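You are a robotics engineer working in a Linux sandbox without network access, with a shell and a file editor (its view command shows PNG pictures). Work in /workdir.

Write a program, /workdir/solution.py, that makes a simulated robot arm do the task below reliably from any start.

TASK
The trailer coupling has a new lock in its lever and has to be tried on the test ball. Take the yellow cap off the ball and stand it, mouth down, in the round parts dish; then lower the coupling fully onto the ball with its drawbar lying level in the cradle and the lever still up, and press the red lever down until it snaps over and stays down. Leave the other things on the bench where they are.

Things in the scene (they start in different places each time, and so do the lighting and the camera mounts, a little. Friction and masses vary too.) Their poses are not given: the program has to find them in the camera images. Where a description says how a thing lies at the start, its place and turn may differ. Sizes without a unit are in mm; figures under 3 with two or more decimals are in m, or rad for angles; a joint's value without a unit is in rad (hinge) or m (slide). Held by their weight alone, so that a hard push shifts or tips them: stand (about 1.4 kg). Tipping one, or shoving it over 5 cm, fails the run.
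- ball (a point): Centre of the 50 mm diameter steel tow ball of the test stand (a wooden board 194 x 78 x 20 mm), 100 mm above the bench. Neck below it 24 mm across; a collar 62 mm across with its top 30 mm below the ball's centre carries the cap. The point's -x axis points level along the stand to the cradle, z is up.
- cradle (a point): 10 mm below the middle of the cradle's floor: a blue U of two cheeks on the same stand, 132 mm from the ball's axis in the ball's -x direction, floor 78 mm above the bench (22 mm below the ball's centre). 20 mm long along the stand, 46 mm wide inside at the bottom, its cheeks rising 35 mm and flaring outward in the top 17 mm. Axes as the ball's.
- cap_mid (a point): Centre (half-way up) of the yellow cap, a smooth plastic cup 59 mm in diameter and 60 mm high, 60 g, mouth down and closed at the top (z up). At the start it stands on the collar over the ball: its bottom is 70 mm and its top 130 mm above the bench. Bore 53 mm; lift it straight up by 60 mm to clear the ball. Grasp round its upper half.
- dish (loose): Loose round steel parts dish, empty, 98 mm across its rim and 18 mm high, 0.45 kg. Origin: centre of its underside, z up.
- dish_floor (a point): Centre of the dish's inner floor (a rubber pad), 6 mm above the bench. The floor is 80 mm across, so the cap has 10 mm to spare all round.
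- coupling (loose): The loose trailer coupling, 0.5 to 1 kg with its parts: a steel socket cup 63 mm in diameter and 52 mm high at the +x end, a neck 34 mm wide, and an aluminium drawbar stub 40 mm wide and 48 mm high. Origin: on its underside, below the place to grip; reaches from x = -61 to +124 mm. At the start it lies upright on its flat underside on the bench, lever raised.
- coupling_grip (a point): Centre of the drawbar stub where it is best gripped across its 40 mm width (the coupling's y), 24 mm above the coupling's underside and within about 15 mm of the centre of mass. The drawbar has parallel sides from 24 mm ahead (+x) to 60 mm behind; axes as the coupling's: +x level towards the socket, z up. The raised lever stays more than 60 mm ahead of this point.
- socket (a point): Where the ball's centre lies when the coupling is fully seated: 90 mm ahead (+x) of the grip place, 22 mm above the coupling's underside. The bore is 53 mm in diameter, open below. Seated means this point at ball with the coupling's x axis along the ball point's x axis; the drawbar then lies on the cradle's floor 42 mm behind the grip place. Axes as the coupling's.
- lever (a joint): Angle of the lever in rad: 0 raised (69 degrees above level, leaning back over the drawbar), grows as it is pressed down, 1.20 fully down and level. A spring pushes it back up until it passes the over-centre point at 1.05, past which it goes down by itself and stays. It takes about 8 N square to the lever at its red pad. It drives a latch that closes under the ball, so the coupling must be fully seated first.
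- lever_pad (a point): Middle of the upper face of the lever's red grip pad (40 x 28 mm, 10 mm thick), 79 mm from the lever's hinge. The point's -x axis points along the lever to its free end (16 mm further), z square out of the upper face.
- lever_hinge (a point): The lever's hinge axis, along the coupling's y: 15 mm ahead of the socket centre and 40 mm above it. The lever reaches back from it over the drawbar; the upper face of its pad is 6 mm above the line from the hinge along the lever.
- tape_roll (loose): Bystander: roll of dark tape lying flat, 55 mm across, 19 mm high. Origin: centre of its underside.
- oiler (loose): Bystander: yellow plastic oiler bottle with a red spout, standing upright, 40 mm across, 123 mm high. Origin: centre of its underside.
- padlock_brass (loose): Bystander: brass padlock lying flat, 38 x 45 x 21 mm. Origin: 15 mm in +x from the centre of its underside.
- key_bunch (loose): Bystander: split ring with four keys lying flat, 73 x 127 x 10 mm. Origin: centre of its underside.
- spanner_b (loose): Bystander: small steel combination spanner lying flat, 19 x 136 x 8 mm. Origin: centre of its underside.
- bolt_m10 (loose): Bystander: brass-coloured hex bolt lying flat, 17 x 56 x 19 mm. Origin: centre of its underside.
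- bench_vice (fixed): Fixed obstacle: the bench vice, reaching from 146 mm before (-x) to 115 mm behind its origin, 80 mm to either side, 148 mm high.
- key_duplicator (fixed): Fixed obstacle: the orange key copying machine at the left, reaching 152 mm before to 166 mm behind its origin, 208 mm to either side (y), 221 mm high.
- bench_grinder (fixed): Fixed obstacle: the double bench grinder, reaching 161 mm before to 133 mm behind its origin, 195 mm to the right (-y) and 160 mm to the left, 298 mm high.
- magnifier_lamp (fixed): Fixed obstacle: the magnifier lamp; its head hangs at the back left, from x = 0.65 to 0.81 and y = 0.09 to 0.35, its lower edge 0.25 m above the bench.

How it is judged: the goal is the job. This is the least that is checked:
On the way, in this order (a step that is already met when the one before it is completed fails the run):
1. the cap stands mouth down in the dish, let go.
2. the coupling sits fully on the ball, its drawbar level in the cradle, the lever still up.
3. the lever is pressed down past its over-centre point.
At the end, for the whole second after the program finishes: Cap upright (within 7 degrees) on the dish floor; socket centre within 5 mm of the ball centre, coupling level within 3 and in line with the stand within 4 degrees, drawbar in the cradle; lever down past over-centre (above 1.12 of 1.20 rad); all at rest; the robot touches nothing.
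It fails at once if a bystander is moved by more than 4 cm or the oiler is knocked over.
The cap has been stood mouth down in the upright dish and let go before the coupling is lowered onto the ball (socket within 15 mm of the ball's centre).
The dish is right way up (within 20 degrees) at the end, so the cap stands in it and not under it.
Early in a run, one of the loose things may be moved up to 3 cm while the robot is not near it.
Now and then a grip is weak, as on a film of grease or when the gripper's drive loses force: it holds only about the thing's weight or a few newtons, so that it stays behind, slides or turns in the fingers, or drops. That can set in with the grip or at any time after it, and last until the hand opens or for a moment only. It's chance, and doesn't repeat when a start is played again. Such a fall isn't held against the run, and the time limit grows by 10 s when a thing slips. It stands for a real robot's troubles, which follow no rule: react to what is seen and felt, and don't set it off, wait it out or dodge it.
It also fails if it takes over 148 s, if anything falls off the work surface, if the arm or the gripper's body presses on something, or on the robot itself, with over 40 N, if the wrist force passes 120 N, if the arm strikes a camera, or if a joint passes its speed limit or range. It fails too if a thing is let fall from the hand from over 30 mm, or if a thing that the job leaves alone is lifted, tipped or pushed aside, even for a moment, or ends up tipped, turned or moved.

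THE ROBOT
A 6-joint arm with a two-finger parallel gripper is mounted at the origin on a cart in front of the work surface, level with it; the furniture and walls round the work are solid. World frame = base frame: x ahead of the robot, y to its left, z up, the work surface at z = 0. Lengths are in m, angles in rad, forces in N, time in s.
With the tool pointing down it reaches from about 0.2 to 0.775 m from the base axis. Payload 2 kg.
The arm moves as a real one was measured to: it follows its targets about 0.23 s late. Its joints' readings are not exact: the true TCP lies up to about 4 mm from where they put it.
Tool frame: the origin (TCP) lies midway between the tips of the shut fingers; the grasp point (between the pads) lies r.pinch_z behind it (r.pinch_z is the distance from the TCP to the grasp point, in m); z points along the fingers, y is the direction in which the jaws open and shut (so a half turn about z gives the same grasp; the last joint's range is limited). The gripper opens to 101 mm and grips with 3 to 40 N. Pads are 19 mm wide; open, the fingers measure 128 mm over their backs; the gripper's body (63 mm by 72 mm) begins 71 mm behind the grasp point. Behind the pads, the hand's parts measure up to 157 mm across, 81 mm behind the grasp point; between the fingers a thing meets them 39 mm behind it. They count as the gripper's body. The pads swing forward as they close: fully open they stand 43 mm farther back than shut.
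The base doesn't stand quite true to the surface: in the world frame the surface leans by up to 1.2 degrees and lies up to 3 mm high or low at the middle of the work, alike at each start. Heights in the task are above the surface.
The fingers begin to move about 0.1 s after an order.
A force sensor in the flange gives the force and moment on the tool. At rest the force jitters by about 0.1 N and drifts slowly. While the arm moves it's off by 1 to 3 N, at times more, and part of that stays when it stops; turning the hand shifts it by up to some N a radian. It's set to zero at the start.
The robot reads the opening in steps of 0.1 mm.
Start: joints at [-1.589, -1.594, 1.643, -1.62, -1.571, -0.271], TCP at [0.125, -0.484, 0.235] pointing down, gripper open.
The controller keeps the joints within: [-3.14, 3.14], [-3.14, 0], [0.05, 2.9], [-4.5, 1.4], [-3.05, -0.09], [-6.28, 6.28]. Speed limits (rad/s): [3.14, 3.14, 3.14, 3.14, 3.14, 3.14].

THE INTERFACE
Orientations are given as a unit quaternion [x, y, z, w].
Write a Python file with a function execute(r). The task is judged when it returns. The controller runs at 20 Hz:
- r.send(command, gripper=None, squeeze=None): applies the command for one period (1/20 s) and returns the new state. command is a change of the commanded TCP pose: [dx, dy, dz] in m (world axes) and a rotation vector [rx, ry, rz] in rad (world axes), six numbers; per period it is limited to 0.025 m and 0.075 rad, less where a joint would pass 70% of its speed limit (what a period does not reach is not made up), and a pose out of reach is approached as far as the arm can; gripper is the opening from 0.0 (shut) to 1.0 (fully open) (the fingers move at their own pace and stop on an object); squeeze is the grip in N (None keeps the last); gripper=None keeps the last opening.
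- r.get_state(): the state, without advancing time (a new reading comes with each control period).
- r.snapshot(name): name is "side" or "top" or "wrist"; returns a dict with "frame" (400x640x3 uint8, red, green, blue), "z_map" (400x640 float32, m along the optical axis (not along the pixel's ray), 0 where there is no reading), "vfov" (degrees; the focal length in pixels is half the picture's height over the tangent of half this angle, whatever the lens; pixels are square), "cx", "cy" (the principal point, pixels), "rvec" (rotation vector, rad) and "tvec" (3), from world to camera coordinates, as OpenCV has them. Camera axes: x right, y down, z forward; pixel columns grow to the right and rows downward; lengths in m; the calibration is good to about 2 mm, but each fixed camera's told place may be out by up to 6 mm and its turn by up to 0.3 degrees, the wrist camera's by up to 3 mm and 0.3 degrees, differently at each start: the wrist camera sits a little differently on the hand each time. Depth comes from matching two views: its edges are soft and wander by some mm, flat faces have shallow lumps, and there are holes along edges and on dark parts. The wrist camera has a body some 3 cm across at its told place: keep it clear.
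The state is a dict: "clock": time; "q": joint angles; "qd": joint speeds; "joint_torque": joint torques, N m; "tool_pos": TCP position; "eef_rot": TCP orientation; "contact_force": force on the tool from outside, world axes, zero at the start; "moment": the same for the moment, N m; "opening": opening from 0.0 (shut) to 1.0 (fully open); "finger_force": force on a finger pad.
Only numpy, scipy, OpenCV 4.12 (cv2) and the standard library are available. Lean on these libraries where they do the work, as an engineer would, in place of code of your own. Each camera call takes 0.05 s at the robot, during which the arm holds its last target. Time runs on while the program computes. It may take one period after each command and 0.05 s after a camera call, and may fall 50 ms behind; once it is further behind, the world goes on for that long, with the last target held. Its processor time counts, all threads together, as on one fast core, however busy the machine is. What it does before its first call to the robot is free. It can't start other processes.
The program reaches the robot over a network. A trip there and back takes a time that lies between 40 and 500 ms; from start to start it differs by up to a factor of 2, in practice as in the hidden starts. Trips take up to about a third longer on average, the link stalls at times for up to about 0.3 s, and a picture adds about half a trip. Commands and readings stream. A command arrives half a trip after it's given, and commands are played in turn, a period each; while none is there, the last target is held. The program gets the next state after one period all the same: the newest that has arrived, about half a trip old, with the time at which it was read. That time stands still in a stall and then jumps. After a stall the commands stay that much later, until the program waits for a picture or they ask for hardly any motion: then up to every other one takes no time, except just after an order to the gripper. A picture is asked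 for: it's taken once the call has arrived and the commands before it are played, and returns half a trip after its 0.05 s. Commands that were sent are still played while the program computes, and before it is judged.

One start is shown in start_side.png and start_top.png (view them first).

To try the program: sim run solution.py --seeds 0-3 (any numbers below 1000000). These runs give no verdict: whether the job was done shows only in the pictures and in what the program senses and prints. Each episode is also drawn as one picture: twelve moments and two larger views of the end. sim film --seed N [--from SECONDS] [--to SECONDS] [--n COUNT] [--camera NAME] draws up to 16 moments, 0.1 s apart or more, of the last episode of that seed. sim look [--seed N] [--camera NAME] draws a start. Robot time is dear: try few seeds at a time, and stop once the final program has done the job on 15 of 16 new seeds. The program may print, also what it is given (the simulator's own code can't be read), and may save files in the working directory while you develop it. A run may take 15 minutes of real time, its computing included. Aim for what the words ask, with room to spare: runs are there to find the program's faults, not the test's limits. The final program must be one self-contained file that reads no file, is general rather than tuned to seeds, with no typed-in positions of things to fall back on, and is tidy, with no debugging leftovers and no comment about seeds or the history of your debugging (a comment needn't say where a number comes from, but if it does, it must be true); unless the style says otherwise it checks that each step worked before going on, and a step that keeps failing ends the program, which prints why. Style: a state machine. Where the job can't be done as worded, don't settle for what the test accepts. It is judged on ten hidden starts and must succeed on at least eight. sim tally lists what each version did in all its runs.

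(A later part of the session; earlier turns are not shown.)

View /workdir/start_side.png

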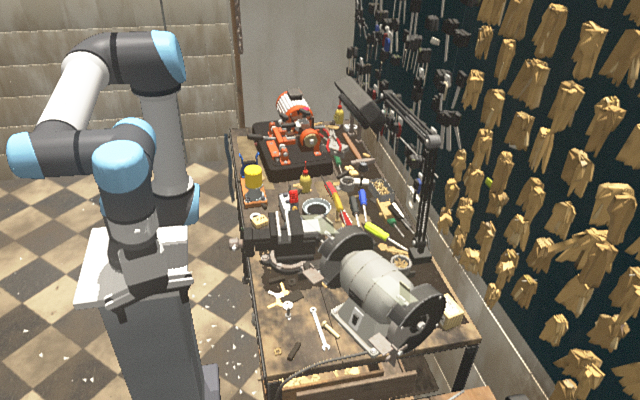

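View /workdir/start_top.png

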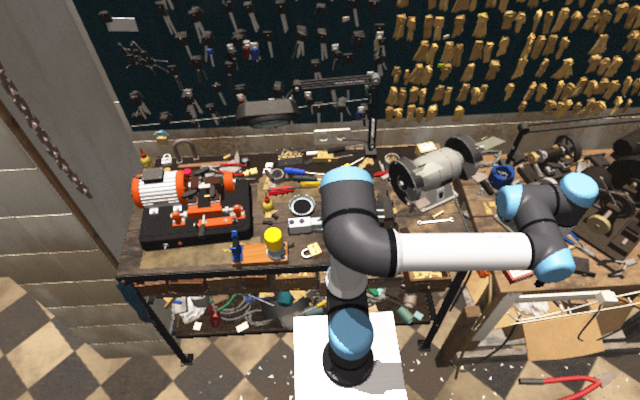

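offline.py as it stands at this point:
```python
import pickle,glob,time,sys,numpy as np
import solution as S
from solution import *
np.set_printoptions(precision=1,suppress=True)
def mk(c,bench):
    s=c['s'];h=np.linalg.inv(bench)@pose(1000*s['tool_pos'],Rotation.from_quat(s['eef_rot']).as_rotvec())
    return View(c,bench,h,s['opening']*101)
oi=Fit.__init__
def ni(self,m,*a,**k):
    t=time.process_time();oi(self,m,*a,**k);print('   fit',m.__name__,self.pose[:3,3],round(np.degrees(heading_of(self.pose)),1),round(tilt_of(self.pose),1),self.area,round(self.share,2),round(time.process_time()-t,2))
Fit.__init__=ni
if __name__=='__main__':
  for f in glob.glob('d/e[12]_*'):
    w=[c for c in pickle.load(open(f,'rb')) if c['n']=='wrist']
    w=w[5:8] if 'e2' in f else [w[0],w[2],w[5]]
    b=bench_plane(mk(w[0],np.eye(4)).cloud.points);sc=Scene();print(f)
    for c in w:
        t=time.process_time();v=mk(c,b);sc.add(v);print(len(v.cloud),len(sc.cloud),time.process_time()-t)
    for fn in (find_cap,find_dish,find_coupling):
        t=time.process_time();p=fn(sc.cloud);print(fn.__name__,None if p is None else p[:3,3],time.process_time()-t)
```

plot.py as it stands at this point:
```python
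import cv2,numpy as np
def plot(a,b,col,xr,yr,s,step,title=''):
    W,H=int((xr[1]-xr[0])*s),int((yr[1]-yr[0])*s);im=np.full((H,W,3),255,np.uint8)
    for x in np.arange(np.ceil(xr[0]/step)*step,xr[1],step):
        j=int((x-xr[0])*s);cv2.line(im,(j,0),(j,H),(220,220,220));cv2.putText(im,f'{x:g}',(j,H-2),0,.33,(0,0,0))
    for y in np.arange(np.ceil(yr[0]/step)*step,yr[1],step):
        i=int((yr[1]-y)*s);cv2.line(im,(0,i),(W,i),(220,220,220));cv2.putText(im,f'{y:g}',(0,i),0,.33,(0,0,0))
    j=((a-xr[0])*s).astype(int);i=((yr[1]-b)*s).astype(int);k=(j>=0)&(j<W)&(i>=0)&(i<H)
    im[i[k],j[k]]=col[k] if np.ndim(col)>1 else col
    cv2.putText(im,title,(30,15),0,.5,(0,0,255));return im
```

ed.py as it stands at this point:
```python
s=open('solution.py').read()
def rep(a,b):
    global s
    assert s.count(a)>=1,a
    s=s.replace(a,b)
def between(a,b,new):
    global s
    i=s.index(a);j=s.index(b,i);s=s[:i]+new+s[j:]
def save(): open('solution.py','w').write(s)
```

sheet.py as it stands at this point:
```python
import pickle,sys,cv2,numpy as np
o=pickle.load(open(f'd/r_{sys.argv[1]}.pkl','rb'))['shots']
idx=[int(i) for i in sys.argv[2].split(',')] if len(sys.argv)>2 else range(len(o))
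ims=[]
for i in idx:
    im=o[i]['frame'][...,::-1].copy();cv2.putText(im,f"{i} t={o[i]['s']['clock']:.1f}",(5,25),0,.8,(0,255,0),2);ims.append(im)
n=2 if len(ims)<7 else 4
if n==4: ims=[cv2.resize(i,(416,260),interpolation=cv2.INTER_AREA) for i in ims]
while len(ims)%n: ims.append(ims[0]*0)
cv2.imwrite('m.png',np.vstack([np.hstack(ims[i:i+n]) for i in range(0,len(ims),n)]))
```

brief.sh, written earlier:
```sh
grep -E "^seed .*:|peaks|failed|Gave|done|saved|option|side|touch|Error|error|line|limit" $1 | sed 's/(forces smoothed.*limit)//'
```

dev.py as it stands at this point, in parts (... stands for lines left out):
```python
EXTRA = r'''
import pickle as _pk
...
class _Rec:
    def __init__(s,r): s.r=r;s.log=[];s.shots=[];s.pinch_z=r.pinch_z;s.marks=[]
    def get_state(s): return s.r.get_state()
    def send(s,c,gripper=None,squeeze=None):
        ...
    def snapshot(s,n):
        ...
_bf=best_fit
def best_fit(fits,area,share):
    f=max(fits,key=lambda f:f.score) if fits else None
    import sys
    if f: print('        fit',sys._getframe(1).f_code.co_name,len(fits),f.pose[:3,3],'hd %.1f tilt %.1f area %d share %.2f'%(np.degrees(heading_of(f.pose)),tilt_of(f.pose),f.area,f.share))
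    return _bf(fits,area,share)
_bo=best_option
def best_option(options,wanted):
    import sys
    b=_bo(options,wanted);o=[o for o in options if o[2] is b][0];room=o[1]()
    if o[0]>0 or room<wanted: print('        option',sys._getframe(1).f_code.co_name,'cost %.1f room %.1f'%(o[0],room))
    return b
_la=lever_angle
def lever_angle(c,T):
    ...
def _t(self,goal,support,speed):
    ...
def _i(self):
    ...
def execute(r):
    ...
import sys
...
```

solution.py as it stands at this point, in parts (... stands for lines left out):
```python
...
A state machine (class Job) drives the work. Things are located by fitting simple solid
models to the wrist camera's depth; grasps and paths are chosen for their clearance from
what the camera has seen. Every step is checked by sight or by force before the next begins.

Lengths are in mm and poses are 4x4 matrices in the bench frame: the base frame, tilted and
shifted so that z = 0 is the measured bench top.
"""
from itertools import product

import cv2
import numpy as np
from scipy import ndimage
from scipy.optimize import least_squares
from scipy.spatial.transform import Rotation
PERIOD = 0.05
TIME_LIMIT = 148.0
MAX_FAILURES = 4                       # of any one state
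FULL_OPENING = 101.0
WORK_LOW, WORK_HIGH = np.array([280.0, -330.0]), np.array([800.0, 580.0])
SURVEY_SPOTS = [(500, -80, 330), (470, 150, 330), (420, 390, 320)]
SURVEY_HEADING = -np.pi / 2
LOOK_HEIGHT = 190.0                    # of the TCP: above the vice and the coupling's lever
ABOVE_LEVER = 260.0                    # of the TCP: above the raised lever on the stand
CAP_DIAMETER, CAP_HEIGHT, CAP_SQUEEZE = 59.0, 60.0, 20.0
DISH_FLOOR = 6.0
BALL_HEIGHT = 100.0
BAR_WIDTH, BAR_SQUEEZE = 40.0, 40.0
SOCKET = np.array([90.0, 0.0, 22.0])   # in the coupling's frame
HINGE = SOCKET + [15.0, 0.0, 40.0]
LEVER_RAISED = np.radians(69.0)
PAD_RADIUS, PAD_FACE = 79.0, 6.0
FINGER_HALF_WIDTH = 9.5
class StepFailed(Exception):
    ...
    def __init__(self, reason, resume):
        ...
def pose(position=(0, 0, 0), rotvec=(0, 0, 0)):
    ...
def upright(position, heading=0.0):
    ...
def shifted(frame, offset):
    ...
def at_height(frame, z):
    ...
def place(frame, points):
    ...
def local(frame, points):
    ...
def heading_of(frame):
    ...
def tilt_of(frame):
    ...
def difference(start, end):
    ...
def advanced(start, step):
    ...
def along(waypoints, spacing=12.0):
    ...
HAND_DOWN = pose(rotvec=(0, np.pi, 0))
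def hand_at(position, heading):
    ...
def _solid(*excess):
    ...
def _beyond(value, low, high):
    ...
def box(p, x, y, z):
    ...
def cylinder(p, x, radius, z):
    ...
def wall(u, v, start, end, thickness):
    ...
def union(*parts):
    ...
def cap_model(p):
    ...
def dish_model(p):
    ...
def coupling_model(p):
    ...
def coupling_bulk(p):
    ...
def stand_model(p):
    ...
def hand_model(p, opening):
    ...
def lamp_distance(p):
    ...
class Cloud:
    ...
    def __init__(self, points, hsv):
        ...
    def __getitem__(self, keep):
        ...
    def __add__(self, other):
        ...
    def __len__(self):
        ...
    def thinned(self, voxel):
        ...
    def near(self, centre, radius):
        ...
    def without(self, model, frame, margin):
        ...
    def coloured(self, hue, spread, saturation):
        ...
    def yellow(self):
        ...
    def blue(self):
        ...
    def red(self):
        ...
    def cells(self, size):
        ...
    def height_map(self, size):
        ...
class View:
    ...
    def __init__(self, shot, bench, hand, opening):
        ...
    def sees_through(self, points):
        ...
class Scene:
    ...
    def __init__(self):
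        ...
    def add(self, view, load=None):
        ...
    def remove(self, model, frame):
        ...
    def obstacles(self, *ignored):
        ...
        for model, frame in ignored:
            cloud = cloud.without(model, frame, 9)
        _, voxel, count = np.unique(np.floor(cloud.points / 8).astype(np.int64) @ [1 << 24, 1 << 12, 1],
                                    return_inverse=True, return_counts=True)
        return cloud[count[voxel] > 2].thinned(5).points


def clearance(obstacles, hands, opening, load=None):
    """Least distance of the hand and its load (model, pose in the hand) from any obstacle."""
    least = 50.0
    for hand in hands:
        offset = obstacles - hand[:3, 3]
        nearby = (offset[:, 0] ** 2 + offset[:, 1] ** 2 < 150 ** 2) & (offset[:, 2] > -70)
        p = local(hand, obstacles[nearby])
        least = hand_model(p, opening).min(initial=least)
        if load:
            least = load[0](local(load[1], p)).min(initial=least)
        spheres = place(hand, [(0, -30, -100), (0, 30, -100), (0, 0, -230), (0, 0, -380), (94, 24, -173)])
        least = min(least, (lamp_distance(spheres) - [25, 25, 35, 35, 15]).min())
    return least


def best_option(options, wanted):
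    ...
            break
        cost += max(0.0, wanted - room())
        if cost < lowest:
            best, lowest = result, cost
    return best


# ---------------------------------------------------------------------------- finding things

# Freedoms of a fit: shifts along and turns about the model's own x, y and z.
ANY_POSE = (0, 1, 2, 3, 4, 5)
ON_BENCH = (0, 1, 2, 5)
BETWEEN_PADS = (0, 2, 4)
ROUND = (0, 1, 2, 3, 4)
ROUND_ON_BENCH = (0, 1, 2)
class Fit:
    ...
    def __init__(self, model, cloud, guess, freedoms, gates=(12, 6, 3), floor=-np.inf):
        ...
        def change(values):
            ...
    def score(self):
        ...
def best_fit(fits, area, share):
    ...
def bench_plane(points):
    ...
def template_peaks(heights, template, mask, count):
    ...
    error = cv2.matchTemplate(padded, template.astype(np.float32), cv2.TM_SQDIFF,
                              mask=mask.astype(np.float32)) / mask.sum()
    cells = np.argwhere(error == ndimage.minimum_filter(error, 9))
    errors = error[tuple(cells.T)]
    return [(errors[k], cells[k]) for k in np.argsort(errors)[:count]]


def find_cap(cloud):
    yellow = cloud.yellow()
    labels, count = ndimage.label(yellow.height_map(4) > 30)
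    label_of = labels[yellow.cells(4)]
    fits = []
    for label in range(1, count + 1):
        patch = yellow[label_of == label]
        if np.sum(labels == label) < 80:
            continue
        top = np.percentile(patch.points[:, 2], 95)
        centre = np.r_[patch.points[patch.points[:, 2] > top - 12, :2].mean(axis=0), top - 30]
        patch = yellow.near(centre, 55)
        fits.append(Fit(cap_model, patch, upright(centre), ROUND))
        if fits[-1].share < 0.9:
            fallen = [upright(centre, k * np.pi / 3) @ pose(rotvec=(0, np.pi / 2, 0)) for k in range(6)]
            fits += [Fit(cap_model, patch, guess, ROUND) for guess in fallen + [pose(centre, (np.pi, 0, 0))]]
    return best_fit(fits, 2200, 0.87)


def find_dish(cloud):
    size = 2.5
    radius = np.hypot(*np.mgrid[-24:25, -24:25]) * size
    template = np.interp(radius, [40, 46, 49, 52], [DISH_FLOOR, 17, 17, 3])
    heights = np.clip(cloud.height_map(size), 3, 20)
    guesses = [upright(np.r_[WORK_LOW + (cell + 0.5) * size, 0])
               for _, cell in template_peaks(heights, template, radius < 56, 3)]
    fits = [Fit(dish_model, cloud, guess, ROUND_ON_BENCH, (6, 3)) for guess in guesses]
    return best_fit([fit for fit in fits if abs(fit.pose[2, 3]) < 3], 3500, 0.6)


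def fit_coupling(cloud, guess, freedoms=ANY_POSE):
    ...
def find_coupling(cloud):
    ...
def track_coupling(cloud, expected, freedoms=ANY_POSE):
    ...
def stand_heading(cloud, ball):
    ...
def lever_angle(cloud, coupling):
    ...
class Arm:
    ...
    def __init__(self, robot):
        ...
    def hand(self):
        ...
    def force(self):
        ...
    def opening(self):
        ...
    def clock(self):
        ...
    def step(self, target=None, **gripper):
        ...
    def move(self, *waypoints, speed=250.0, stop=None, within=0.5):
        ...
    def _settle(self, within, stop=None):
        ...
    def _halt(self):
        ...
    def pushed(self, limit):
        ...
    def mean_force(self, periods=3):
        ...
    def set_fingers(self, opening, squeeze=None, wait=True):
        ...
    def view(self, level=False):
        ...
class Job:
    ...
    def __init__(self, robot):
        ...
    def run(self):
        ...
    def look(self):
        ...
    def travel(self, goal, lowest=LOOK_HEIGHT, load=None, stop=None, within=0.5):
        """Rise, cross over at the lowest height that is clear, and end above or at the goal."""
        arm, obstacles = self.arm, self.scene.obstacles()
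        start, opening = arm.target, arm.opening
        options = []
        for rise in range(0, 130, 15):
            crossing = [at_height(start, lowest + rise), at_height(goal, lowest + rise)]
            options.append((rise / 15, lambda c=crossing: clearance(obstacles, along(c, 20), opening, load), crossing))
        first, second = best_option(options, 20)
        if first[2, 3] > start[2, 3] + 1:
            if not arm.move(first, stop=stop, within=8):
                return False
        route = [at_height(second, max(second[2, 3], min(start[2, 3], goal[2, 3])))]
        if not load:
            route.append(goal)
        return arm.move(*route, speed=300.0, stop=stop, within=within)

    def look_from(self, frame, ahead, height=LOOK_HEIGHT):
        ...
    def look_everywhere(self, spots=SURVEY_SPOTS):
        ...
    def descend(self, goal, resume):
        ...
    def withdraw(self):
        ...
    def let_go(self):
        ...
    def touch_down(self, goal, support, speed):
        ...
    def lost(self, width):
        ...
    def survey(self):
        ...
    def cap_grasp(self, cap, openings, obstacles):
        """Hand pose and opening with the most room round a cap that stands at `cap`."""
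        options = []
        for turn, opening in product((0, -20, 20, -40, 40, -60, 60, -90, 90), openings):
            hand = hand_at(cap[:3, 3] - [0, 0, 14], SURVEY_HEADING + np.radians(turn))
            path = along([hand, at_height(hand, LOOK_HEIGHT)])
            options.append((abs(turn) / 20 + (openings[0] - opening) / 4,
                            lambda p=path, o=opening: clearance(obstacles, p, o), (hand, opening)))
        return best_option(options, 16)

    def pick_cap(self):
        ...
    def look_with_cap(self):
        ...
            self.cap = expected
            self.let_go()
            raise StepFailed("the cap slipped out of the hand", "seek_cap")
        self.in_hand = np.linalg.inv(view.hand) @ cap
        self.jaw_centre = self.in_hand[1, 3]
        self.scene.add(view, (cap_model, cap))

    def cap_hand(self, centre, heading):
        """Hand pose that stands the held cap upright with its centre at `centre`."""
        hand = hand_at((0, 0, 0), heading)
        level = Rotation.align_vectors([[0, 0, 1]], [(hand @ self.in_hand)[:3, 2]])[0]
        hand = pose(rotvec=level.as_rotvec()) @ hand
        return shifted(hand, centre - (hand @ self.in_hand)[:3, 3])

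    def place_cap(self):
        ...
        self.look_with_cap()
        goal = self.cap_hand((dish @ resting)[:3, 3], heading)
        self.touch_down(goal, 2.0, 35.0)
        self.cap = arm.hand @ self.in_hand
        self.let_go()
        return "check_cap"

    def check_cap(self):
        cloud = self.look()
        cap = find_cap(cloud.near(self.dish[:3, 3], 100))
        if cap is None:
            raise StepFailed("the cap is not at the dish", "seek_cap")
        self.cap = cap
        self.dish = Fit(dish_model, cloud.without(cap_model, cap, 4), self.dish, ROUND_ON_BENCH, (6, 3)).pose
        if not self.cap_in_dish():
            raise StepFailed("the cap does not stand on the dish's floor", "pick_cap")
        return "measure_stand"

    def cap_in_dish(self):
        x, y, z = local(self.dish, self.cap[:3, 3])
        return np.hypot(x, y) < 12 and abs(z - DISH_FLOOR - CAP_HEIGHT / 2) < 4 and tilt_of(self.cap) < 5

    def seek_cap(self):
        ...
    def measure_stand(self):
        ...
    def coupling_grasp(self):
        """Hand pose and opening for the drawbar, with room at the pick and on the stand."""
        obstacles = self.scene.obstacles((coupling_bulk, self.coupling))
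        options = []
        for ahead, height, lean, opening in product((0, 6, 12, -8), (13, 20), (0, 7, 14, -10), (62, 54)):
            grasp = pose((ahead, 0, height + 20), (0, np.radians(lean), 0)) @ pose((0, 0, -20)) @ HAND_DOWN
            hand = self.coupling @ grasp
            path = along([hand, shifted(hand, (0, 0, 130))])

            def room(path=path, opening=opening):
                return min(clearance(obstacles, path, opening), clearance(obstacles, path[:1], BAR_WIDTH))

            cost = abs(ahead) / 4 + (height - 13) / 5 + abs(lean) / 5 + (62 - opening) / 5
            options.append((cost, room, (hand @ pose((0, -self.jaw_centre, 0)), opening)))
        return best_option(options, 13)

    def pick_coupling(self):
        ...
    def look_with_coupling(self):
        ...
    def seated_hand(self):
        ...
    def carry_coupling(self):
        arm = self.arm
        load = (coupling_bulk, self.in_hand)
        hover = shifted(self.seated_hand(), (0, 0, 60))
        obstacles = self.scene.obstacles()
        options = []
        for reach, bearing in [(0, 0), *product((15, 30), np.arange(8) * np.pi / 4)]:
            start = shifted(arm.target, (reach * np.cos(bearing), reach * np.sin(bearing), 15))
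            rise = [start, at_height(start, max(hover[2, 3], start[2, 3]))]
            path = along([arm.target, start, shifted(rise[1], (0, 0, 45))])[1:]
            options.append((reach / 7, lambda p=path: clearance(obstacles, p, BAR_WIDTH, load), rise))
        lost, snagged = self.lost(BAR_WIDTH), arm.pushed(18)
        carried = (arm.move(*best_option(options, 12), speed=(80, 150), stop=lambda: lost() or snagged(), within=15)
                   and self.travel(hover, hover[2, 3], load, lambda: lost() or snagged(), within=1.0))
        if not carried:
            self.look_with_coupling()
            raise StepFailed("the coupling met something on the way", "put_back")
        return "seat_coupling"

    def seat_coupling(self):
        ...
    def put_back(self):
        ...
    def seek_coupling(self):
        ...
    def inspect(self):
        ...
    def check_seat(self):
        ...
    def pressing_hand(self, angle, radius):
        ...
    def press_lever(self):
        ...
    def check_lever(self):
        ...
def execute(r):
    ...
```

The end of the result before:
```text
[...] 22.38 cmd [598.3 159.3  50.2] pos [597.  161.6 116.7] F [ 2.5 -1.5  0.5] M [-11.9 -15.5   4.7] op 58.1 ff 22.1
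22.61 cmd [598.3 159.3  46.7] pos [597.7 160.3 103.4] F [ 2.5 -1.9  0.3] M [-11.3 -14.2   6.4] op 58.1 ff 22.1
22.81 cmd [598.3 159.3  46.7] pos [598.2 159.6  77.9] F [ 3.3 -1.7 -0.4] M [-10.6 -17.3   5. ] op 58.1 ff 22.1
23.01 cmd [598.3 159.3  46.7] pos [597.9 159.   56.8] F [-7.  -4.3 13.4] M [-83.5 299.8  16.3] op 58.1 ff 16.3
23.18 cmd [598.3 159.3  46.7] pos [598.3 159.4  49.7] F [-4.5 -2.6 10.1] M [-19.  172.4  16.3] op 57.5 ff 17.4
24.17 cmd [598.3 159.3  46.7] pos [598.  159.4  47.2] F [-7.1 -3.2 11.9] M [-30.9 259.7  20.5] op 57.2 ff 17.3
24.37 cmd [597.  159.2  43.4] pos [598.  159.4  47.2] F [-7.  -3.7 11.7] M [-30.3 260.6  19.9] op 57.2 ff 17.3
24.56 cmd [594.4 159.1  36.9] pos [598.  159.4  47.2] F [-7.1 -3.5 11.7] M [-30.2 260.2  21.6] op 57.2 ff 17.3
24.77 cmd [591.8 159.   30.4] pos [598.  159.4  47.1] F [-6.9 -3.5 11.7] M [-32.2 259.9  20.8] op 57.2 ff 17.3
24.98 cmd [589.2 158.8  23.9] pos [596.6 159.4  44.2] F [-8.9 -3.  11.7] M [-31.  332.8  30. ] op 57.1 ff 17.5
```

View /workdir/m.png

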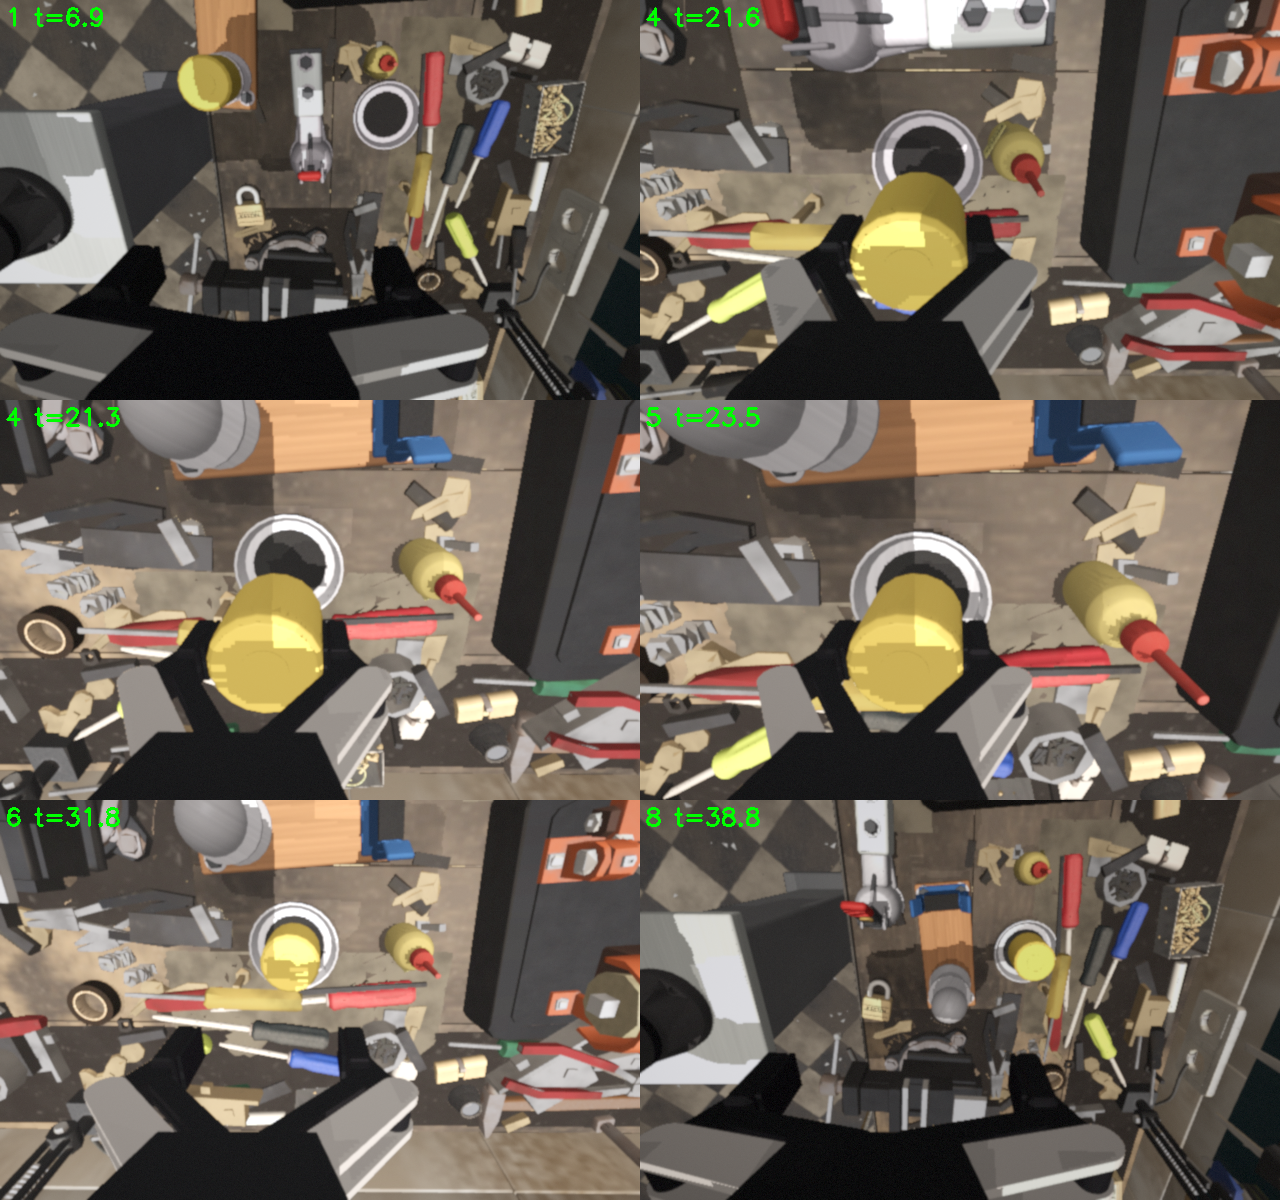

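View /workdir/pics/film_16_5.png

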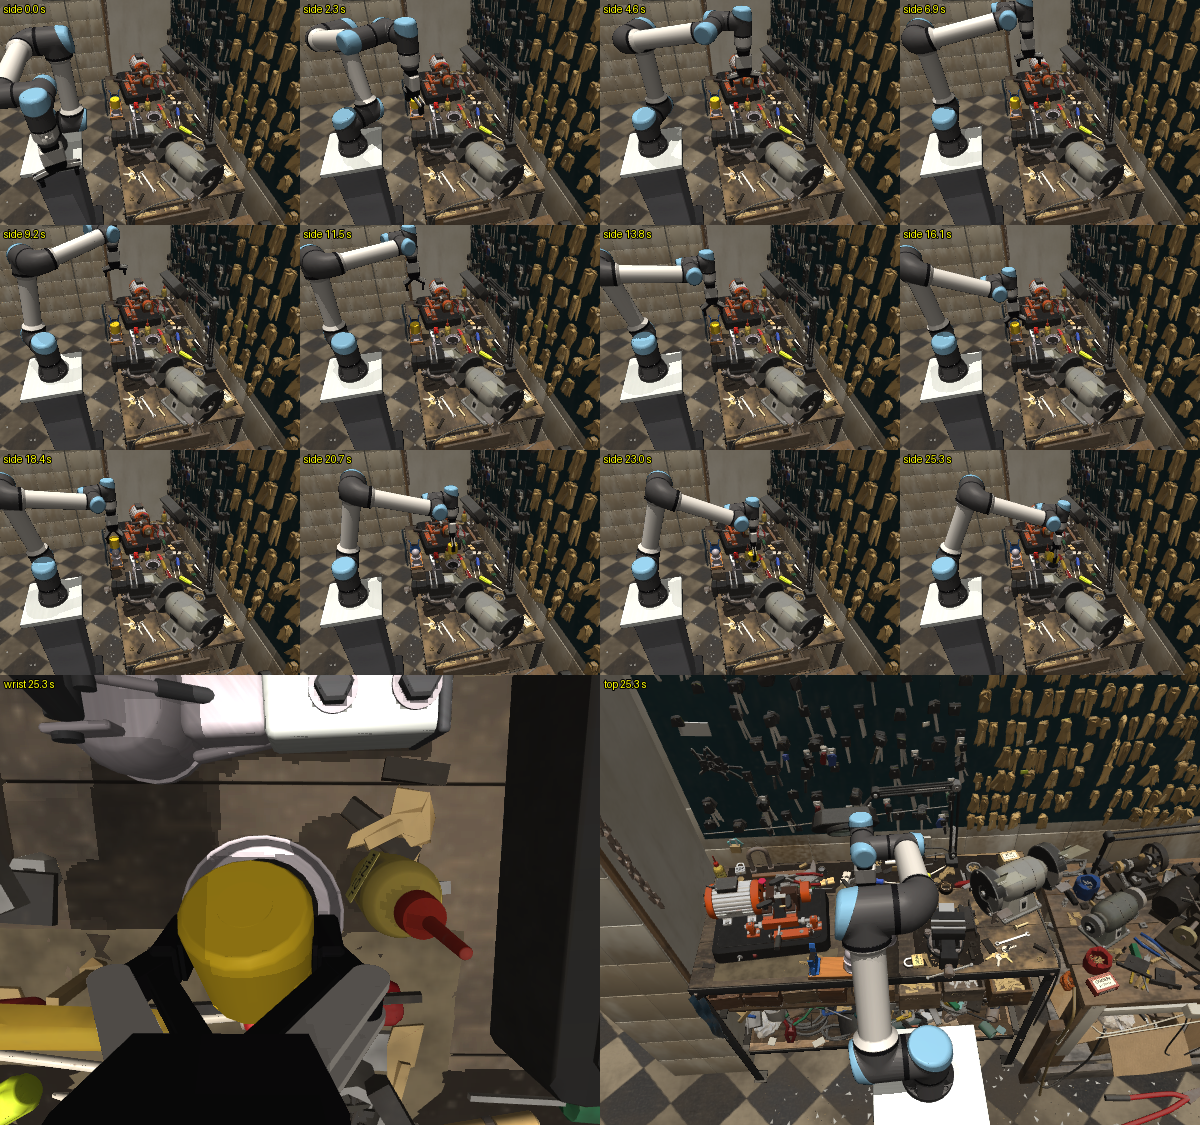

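```bash
cd /workdir; python3 - <<'E'
from offline import *
from plot import *
rows=[]
for k,d in (('33578',(597.7,160.5)),('35620',(602.7,106.6))):
    D=pickle.load(open(f'd/r_{k}.pkl','rb'));b=D['bench'];w=D['shots']
    sc=Scene()
    for i in (0,1,2,3): sc.add(mk(w[i],b))
    c=sc.cloud.near(np.array(d),120);p=c.points-[*d,0];o=np.argsort(p[:,2]);p=p[o];rgb=cv2.cvtColor(c.hsv[o][None],cv2.COLOR_HSV2BGR)[0]
    col=cv2.applyColorMap(np.clip(p[:,2]/100*255,0,255).astype(np.uint8)[:,None],cv2.COLORMAP_TURBO)[:,0];m=abs(p[:,1])<25
    rows.append(cv2.erode(np.hstack([plot(-p[:,1],p[:,0],col,(-100,100),(-70,90),3,20),plot(p[m,0],p[m,2],rgb[m]//2,(-100,100),(0,160),3,20)]),np.ones((3,3))))
cv2.imwrite('m.png',np.vstack(rows))
E
sim film --seed 5 --from 22.3 --to 23.3 --n 6 --camera wrist
```

View /workdir/m.png

```text
picture: /workdir/pics/part_1_5.png
```

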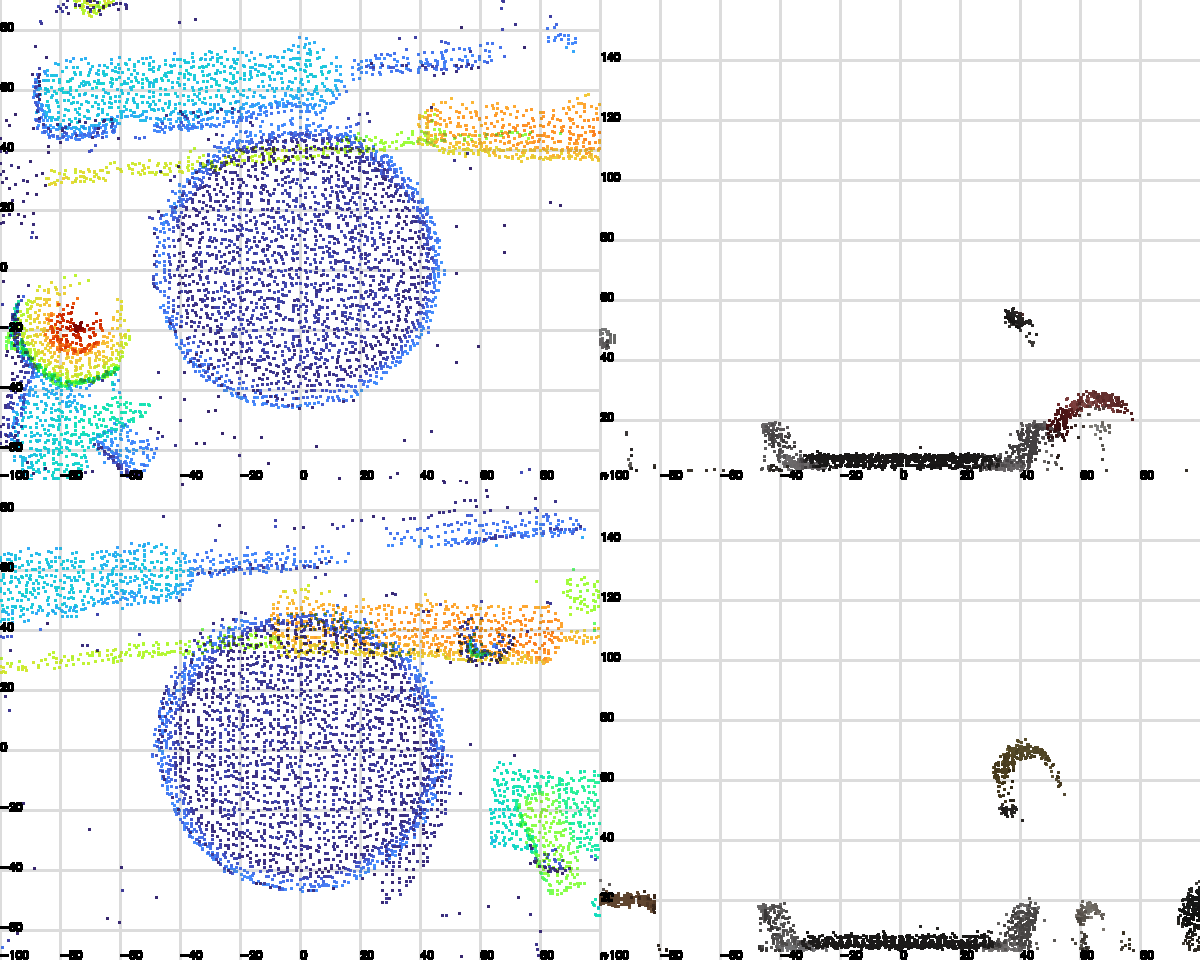

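```bash
cd /workdir; python3 - <<'E'
from ed import *
between("def clearance(","# ---------------------------------------------------------------------------- finding",'''def crowding(obstacles, hands, opening, margin, load=None):
    """By how much a path falls short of the wanted margin, summed over the hand's two sides,
    its load (model, pose in the hand) and the wrist, which has to keep out of the lamp."""
    least = np.full(4, float(margin))
    for hand in hands:
        offset = obstacles - hand[:3, 3]
        nearby = (offset[:, 0] ** 2 + offset[:, 1] ** 2 < 150 ** 2) & (offset[:, 2] > -70)
        p = local(hand, obstacles[nearby])
        distance = hand_model(p, opening)
        wrist = place(hand, [(0, 0, -130), (0, 0, -230), (0, 0, -300), (0, 0, -370), (94, 24, -173)])
        least = np.minimum(least, [distance[p[:, 1] < 0].min(initial=margin),
                                   distance[p[:, 1] >= 0].min(initial=margin),
                                   load[0](local(load[1], p)).min(initial=margin) if load else margin,
                                   margin + 2 * (lamp_distance(wrist) - [36, 42, 42, 42, 20]).min()])
    return np.sum(margin - least)


def best_option(options):
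    """From (cost, function that gives a further cost, result) triples, the cheapest result."""
    best, lowest = None, np.inf
    for cost, further, result in sorted(options, key=lambda option: option[0]):
        if cost >= lowest:
            break
        cost += further()
        if cost < lowest:
            best, lowest = result, cost
    return best


''')
rep("from itertools import product","from functools import partial\nfrom itertools import product")
rep("lambda c=crossing: clearance(obstacles, along(c, 20), opening, load), crossing))","partial(crowding, obstacles, along(crossing, 20), opening, 20, load), crossing))")
rep("best_option(options, 20)","best_option(options)")
rep("lambda p=path, o=opening: clearance(obstacles, p, o), (hand, opening)))\n        return best_option(options, 16)","partial(crowding, obstacles, path, opening, 16), (hand, opening)))\n        return best_option(options)")
rep('''            def room(path=path, opening=opening):
                return min(clearance(obstacles, path, opening), clearance(obstacles, path[:1], BAR_WIDTH))''','''            def crowded(path=path, opening=opening):
                return max(crowding(obstacles, path, opening, 13), crowding(obstacles, path[:1], BAR_WIDTH, 13))''')
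rep("options.append((cost, room,","options.append((cost, crowded,")
rep("best_option(options, 13)","best_option(options)")
rep("lambda p=path: clearance(obstacles, p, BAR_WIDTH, load), rise","partial(crowding, obstacles, path, BAR_WIDTH, 14, load), rise")
rep("best_option(options, 12)","best_option(options)")
rep("with room at the pick and on the stand.","as near the best grip as the room allows.")
between("def find_cap(","def find_dish",'''def find_cap(cloud):
    """The cap, in any attitude: a yellow patch wider than the oiler or a tool's handle."""
    size = 3.0
    yellow = cloud.yellow()
    width = ndimage.distance_transform_edt(yellow.height_map(size) > 30) * size
    labels, count = ndimage.label((width > 21) & (width == ndimage.maximum_filter(width, 13)), np.ones((3, 3)))
    fits = []
    for cell in ndimage.center_of_mass(width, labels, range(1, count + 1)):
        middle = WORK_LOW + (np.array(cell) + 0.5) * size
        patch = yellow.near(middle, 45)
        centre = np.r_[middle, np.percentile(patch.near(middle, 25).points[:, 2], 90) - CAP_HEIGHT / 2]
        fits.append(Fit(cap_model, patch, upright(centre), ROUND, (8, 5, 3)))
        if fits[-1].share < 0.9:
            fallen = [upright(centre, k * np.pi / 3) @ pose(rotvec=(0, np.pi / 2, 0)) for k in range(6)]
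            fits += [Fit(cap_model, patch, guess, ROUND) for guess in fallen + [pose(centre, (np.pi, 0, 0))]]
    return best_fit(fits, 2200, 0.83)


''')
between("    def cap_hand(","    def check_cap",'''    def spot_in_dish(self, obstacles):
        """Where in the dish the cap is to stand: off centre if something overhangs the rim."""
        overhang = obstacles[obstacles[:, 2] > 22, :2]
        options = []
        for reach, bearing in [(0, 0), *product((3, 6), np.arange(12) * np.pi / 6)]:
            spot = place(self.dish, (reach * np.cos(bearing), reach * np.sin(bearing), DISH_FLOOR + CAP_HEIGHT / 2))
            gap = np.linalg.norm(overhang - spot[:2], axis=1).min(initial=100) - CAP_DIAMETER / 2
            options.append((reach / 3, partial(max, 0, 15 - gap), upright(spot)))
        return best_option(options)

    def cap_hand(self, spot, heading, obstacles):
        """Hand pose that sets the held cap down at `spot`, as upright as the room allows."""
        down = hand_at((0, 0, 0), heading)
        levelling = Rotation.align_vectors([[0, 0, 1]], [(down @ self.in_hand)[:3, 2]])[0].as_rotvec()
        options = []
        for share in (1.0, 0.75, 0.5, 0.25, 0.0):
            hand = pose(rotvec=share * levelling) @ down
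            cap = hand @ self.in_hand
            raised = CAP_DIAMETER / 2 * np.sin(np.radians(tilt_of(cap))) - CAP_HEIGHT / 2
            hand = shifted(hand, spot[:3, 3] + [0, 0, raised] - place(cap, (0, 0, -CAP_HEIGHT / 2)))
            path = along([hand, shifted(hand, (0, 0, 150))], 20)
            options.append((tilt_of(cap) / 4, partial(crowding, obstacles, path, self.release_opening, 8), hand))
        return best_option(options)

    def place_cap(self):
        arm = self.arm
        obstacles = self.scene.obstacles((dish_model, self.dish))
        hand, self.release_opening = self.cap_grasp(self.spot_in_dish(obstacles), (74, 68), obstacles)
        heading = heading_of(hand @ HAND_DOWN)
        if not self.travel(hand, 120, (cap_model, self.in_hand), self.lost(CAP_DIAMETER), within=1.5):
            self.cap = arm.hand @ self.in_hand
            self.let_go()
            raise StepFailed("the cap dropped on the way", "seek_cap")
        self.look_with_cap()
        dish = find_dish(self.scene.cloud.near(self.dish[:3, 3], 110))
        if dish is None:
            raise StepFailed("the dish is not where it was", "place_cap")
        moved = np.linalg.norm(dish[:3, 3] - self.dish[:3, 3])
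        self.dish = dish
        if moved > 12:
            return "place_cap"
        obstacles = self.scene.obstacles((dish_model, dish))
        spot = self.spot_in_dish(obstacles)
        goal = self.cap_hand(spot, heading, obstacles)
        arm.move(at_height(goal, arm.target[2, 3]), shifted(goal, (0, 0, 22)), speed=(60, 110), within=1.5)
        self.look_with_cap()
        goal = self.cap_hand(spot, heading, obstacles)
        if np.linalg.norm(difference(arm.target, goal)[:2]) > 2:
            arm.move(at_height(goal, arm.target[2, 3]), speed=60.0, within=2)
        self.touch_down(goal, 2.0, 35.0)
        self.cap = arm.hand @ self.in_hand
        self.let_go()
        return "check_cap"

''')
rep("np.hypot(x, y) < 12","np.hypot(x, y) < 10.5")
save()
s=open('dev.py').read()
i=s.index("def best_option");j=s.index("_la=")
s=s[:i]+'''def best_option(options):
    import sys
    b=_bo(options);o=[o for o in options if o[2] is b][0];room=o[1]()
    if o[0]>0.5 or room>0: print('        option',sys._getframe(1).f_code.co_name,'cost %.1f short %.1f'%(o[0],room))
    return b
'''+s[j:]
open('dev.py','w').write(s)
E
python3 - <<'E'
from offline import *
for k,idx in (('35620',[[6],[7,8,9],[0,1,2]]),('33578',[[0,1,2],[3]]),('34442',[[7],[1,2,3]])):
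    D=pickle.load(open(f'd/r_{k}.pkl','rb'));b=D['bench'];w=D['shots']
    for ii in idx:
        sc=Scene()
        for i in ii: sc.add(mk(w[i],b))
        p=find_cap(sc.cloud);print(k,ii,None if p is None else p[:3,3])
E
python3 dev.py; sim run devrun.py --seeds 5,8,11,12,13,14 > o.txt; sh brief.sh o.txt
```

```text
   fit cap_model [603.7 107.2  35. ] 0.0 0.8 3960.0 0.94 0.06
35620 [6] [603.7 107.2  35. ]
   fit cap_model [607.1 109.2  36.4] -0.0 1.9 6354.0 0.91 0.08
35620 [7, 8, 9] [607.1 109.2  36.4]
   fit cap_model [485.7  59.2 100.2] 0.0 0.5 5913.0 0.99 0.06
35620 [0, 1, 2] [485.7  59.2 100.2]
   fit cap_model [374.6 216.6 103. ] -0.0 0.5 7308.0 1.0 0.06
   fit cap_model [793.9  18.2  29.1] 0.1 4.7 981.0 0.88 0.05
   fit cap_model [772.4  19.6  31.2] -1.4 88.0 693.0 0.73 0.03
   fit cap_model [787.9  16.6  30.4] 76.5 86.7 927.0 0.81 0.05
   fit cap_model [787.5  17.   30.6] 121.8 86.3 927.0 0.8 0.07
   fit cap_model [800.9  17.6  31. ] 177.7 83.3 729.0 0.75 0.01
   fit cap_model [791.5  18.7  31.4] 60.7 92.8 837.0 0.73 0.01
   fit cap_model [785.6  20.1  31.3] 120.3 93.7 837.0 0.73 0.01
   fit cap_model [796.4  18.3  34.9] -14.5 107.3 702.0 0.62 0.01
33578 [0, 1, 2] [374.6 216.6 103. ]
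   fit cap_model [373.9 217.2 102.5] 0.0 0.6 4320.0 1.0 0.05
33578 [3] [373.9 217.2 102.5]
   fit cap_model [578.7 130.6  35.2] 0.0 0.6 3960.0 1.0 0.06
34442 [7] [578.7 130.6  35.2]
   fit cap_model [386.9 232.  100.1] 0.0 0.1 5976.0 0.97 0.05
34442 [1, 2, 3] [386.9 232.  100.1]
seed 5: ran (72.37 s, 2.16 s of it while the program computed)
  peaks : {'wrist_N': 11.46, 'joint_speed': 0.42}
            option spot_in_dish cost 2.0 short 2.7
            option cap_grasp cost 4.5 short 9.4
            option spot_in_dish cost 2.0 short 1.7
            option cap_hand cost 0.0 short 1.7
            option cap_hand cost 0.0 short 1.7
            side [ 0.  -0.3  0.1] inhand [ -0.1   1.4 -12. ]
            touch True dz -0.7 [-2.  -0.7  8.4] support 2.0
            option carry_coupling cost 2.1 short 0.0
            option travel cost 1.0 short 0.0
            side [-0.2  0.3  0.1] inhand [ 1.5  1.4 13.3]
            touch True dz 0.4 [-3.  -1.1  7.6] support 5.5
      70.7 s  done: cap in the dish, coupling seated, lever down
    saved 33578
seed 8: ran (73.39 s, 1.94 s of it while the program computed)
  peaks : {'wrist_N': 12.35, 'joint_speed': 0.34}
            option spot_in_dish cost 2.0 short 5.8
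            option cap_grasp cost 4.5 short 0.0
            option spot_in_dish cost 2.0 short 6.7
            side [-0.1  0.2 -0.4] inhand [  0.5  -0.  -12.8]
            touch True dz -1.5 [-3.  -0.7 11. ] support 2.0
            option carry_coupling cost 2.1 short 0.0
            option travel cost 1.0 short 0.0
            side [-1.9  2.3  0.7] inhand [ 1.2 -0.  14.3]
            touch True dz -0.4 [-1.3 -0.7  9.4] support 5.2
      71.8 s  done: cap in the dish, coupling seated, lever down
    saved 35620
seed 11: ran (34.76 s, 2.28 s of it while the program computed)
  peaks : {'wrist_N': 1.38, 'joint_speed': 0.24}
       8.7 s  survey failed: the dish was not found
      16.8 s  survey failed: the dish was not found
      24.9 s  survey failed: the dish was not found
      32.8 s  survey failed: the dish was not found
    Gave up in survey: the dish was not found.
    saved 38476
seed 12: ran (70.31 s, 1.97 s of it while the program computed)
  peaks : {'wrist_N': 10.97, 'joint_speed': 0.32}
            option cap_grasp cost 1.0 short 0.0
            option travel cost 5.0 short 0.0
            side [-0.7 -0.   0.2] inhand [  0.6   0.5 -13.2]
            touch True dz -0.0 [-0.5  0.7  4.9] support 2.0
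            option travel cost 1.0 short 0.0
            side [-1.4  0.5  0.2] inhand [ 1.7  0.5 14. ]
            touch True dz -0.4 [-2.9 -2.8  8.5] support 4.7
      68.7 s  done: cap in the dish, coupling seated, lever down
    saved 33323
seed 13: ran (71.61 s, 2.15 s of it while the program computed)
  peaks : {'wrist_N': 13.2, 'joint_speed': 0.48}
            option cap_grasp cost 3.0 short 0.4
            side [ 0.2 -0.6  0.2] inhand [  0.6   2.2 -14.4]
            touch True dz 1.6 [-3.9 -0.3 13.6] support 2.0
            option travel cost 1.0 short 0.0
            side [-0.6  0.3 -0.2] inhand [ 1.1  2.2 14. ]
            touch True dz -0.3 [-4.3 -5.1 11.7] support 4.8
      69.9 s  done: cap in the dish, coupling seated, lever down
    saved 36273
seed 14: ran (35.07 s, 2.31 s of it while the program computed)
  peaks : {'wrist_N': 1.04, 'joint_speed': 0.24}
       8.7 s  survey failed: the dish was not found
      17.0 s  survey failed: the dish was not found
      25.1 s  survey failed: the dish was not found
      33.1 s  survey failed: the dish was not found
    Gave up in survey: the dish was not found.
    saved 37056
seed 5 drawn, picture: /workdir/pics/film_22_5.png
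seed 8 drawn, picture: /workdir/pics/film_22_8.png
seed 11 drawn, picture: /workdir/pics/film_22_11.png
seed 12 drawn, picture: /workdir/pics/film_22_12.png
seed 13 drawn, picture: /workdir/pics/film_22_13.png
seed 14 drawn, picture: /workdir/pics/film_22_14.png
```

```bash
cd /workdir; grep find_dish o.txt | tail -12; python3 sheet.py 38476 0,1; cp m.png m2.png; python3 sheet.py 37056 0,1;  python3 - <<'E'
from offline import *
from plot import *
rows=[cv2.imread('m2.png'),cv2.imread('m.png')];r=[]
for k in ('38476','37056'):
    D=pickle.load(open(f'd/r_{k}.pkl','rb'));b=D['bench'];w=D['shots']
    sc=Scene()
    for i in (0,1,2): sc.add(mk(w[i],b))
    find_dish(sc.cloud);p=sc.cloud.points;p=p[np.argsort(p[:,2])]
    col=cv2.applyColorMap(np.clip(p[:,2]/60*255,0,255).astype(np.uint8)[:,None],cv2.COLORMAP_TURBO)[:,0]
    r.append(cv2.erode(plot(-p[:,1],p[:,0],col,(-150,170),(480,700),2,50),np.ones((3,3))))
cv2.imwrite('m.png',np.vstack(rows+[np.hstack(r)]))
E
```

View /workdir/m.png

```text
            fit find_dish 3 [ 400.4 -277.    -0.1] hd 0.0 tilt 0.0 area 2736 share 0.70
            fit find_dish 3 [ 417.4 -238.5    1.7] hd 0.0 tilt 0.0 area 2286 share 0.73
            fit find_dish 3 [ 386.4 -284.    -0.3] hd 0.0 tilt 0.0 area 2475 share 0.73
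            fit find_dish 3 [ 404.6 -274.     0.1] hd 0.0 tilt 0.0 area 2916 share 0.70
            fit find_dish 3 [ 399.6 -269.4   -0.1] hd 0.0 tilt 0.0 area 3528 share 0.72
            fit find_dish 3 [ 393.2 -270.2   -0.5] hd 0.0 tilt 0.0 area 4104 share 0.73
            fit find_dish 2 [587.4 107.5  -0.4] hd 0.0 tilt 0.0 area 11151 share 0.96
            fit find_dish 3 [585.9 108.   -0.6] hd 0.0 tilt 0.0 area 12321 share 0.93
            fit find_dish 3 [ 404.4 -241.1    1.3] hd 0.0 tilt 0.0 area 2511 share 0.74
            fit find_dish 3 [ 371.9 -323.8   -0.9] hd 0.0 tilt 0.0 area 1908 share 0.83
            fit find_dish 3 [ 393.  -276.9   -0.1] hd 0.0 tilt 0.0 area 2889 share 0.68
            fit find_dish 3 [ 405.1 -298.    -0.6] hd 0.0 tilt 0.0 area 2520 share 0.70
   fit dish_model [ 409.8 -238.6    1.6] 0.0 0.0 2088.0 0.69 0.06
   fit dish_model [ 400.  -277.    -0.1] 0.0 0.0 2745.0 0.7 0.03
   fit dish_model [ 414.2 -320.2   -1.2] 0.0 0.0 2079.0 0.74 0.04
   fit dish_model [ 399.5 -273.9    0.1] 0.0 0.0 2817.0 0.67 0.05
   fit dish_model [ 404.3 -240.9    1.3] 0.0 0.0 2484.0 0.74 0.06
   fit dish_model [ 371.9 -325.3   -0.9] 0.0 0.0 1710.0 0.81 0.04
```

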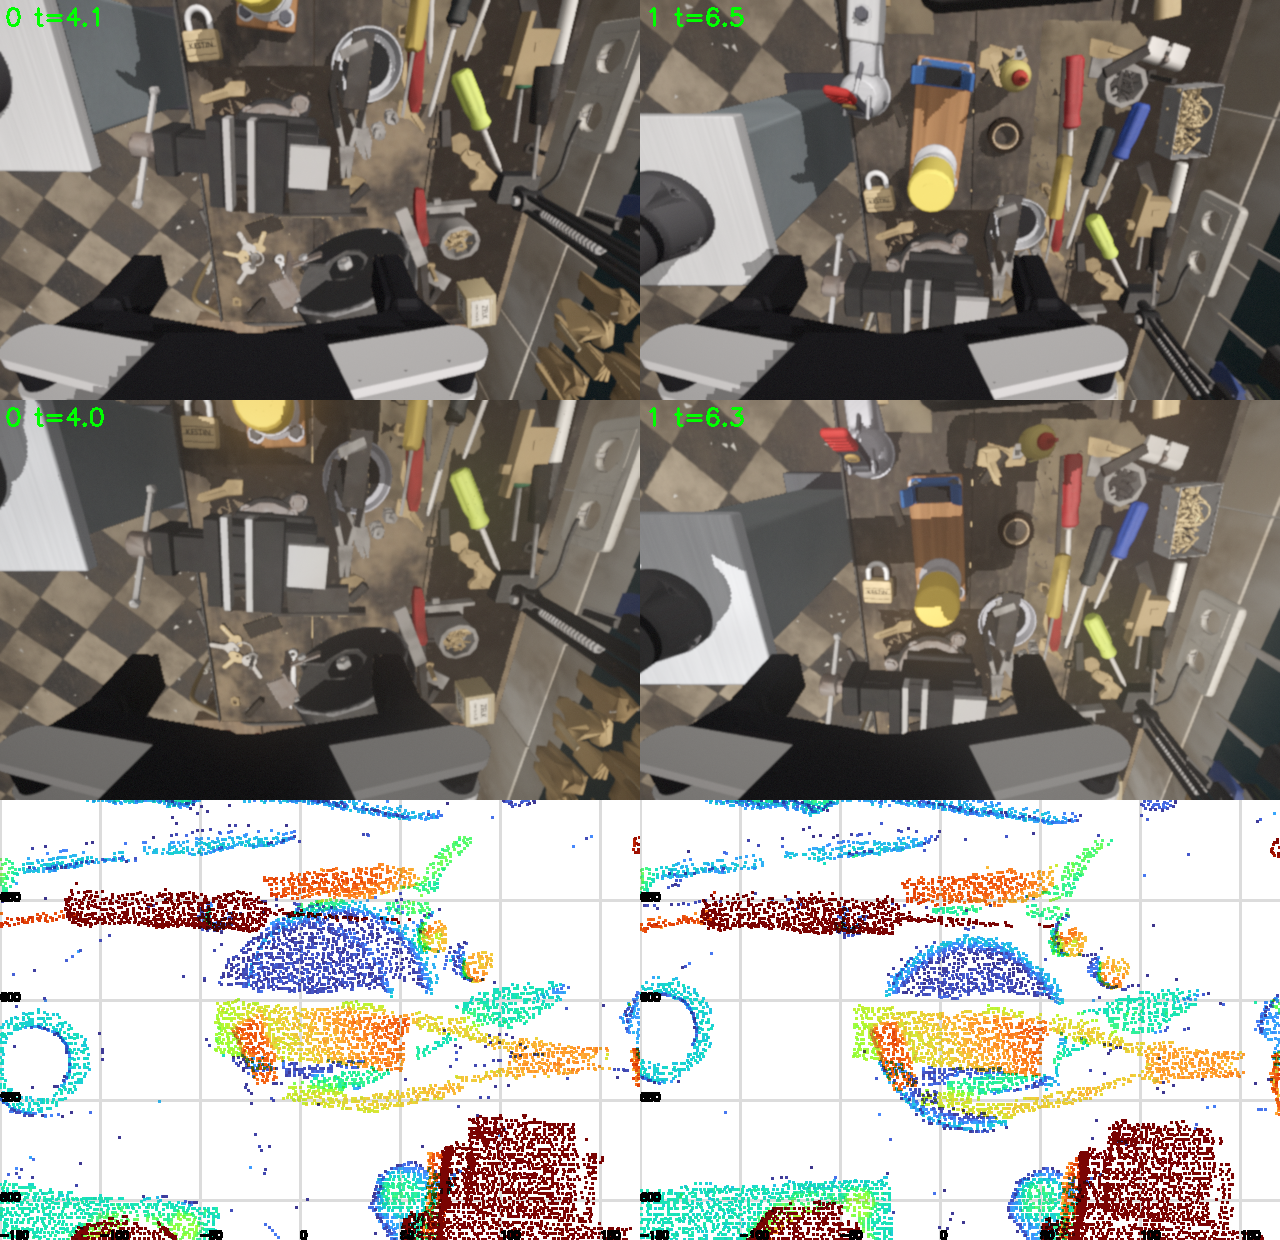

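```bash
cd /workdir; cat > probe.txt <<'E'

def execute(r):
    job=Job(r);arm=job.arm
    try: job.survey()
    except StepFailed: pass
    arm.set_fingers(0,10)
    P=job.scene.cloud.points
    for x,y in ((585,-15),(570,-110),(633,190),(640,80),(655,200)):
        k=np.hypot(P[:,0]-x,P[:,1]-y)<12
        top=np.percentile(P[k,2],97)
        arm.move(hand_at((x,y,150),0),speed=200,within=3)
        arm.move(hand_at((x,y,top+22),0),speed=100)
        f=arm.force
        ok=arm.move(hand_at((x,y,max(top-22,12)),0),speed=7,stop=arm.pushed(4))
        print('probe',x,y,'top %.1f'%top,'free' if ok else 'CONTACT',arm.hand[:3,3],arm.force-f)
        arm.move(hand_at((x,y,150),0),speed=150,within=10)
E
python3 dev.py probe.txt; sim run devrun.py --seeds 14 | grep -v fit
```

```text
seed 14: stopped at 56.15 s: the arm or the gripper's body pressed on something with over 40 N (gripper body/arm wrist3 on magnifier_lamp_c0) (56.15 s, 0.61 s of it while the program computed)
  peaks (forces smoothed over 0.04 s; joint_speed as a share of its limit): {'wrist_N': 49.81, 'joint_speed': 0.32}
  printed:
    probe 585 -15 top 44.1 free [585.  -15.   22.5] [ 0.  -0.3 -0.2]
    probe 570 -110 top 43.4 CONTACT [ 570.1 -110.1   41.6] [-3.8  0.1  9.3]
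    probe 633 190 top 56.8 CONTACT [633.1 190.1  55. ] [-4.3 -0.3  9. ]
    probe 640 80 top 72.6 free [640.   80.   50.9] [-0.3  0.3  0.1]
seed 14 drawn, picture: /workdir/pics/film_23_14.png
1 run
```

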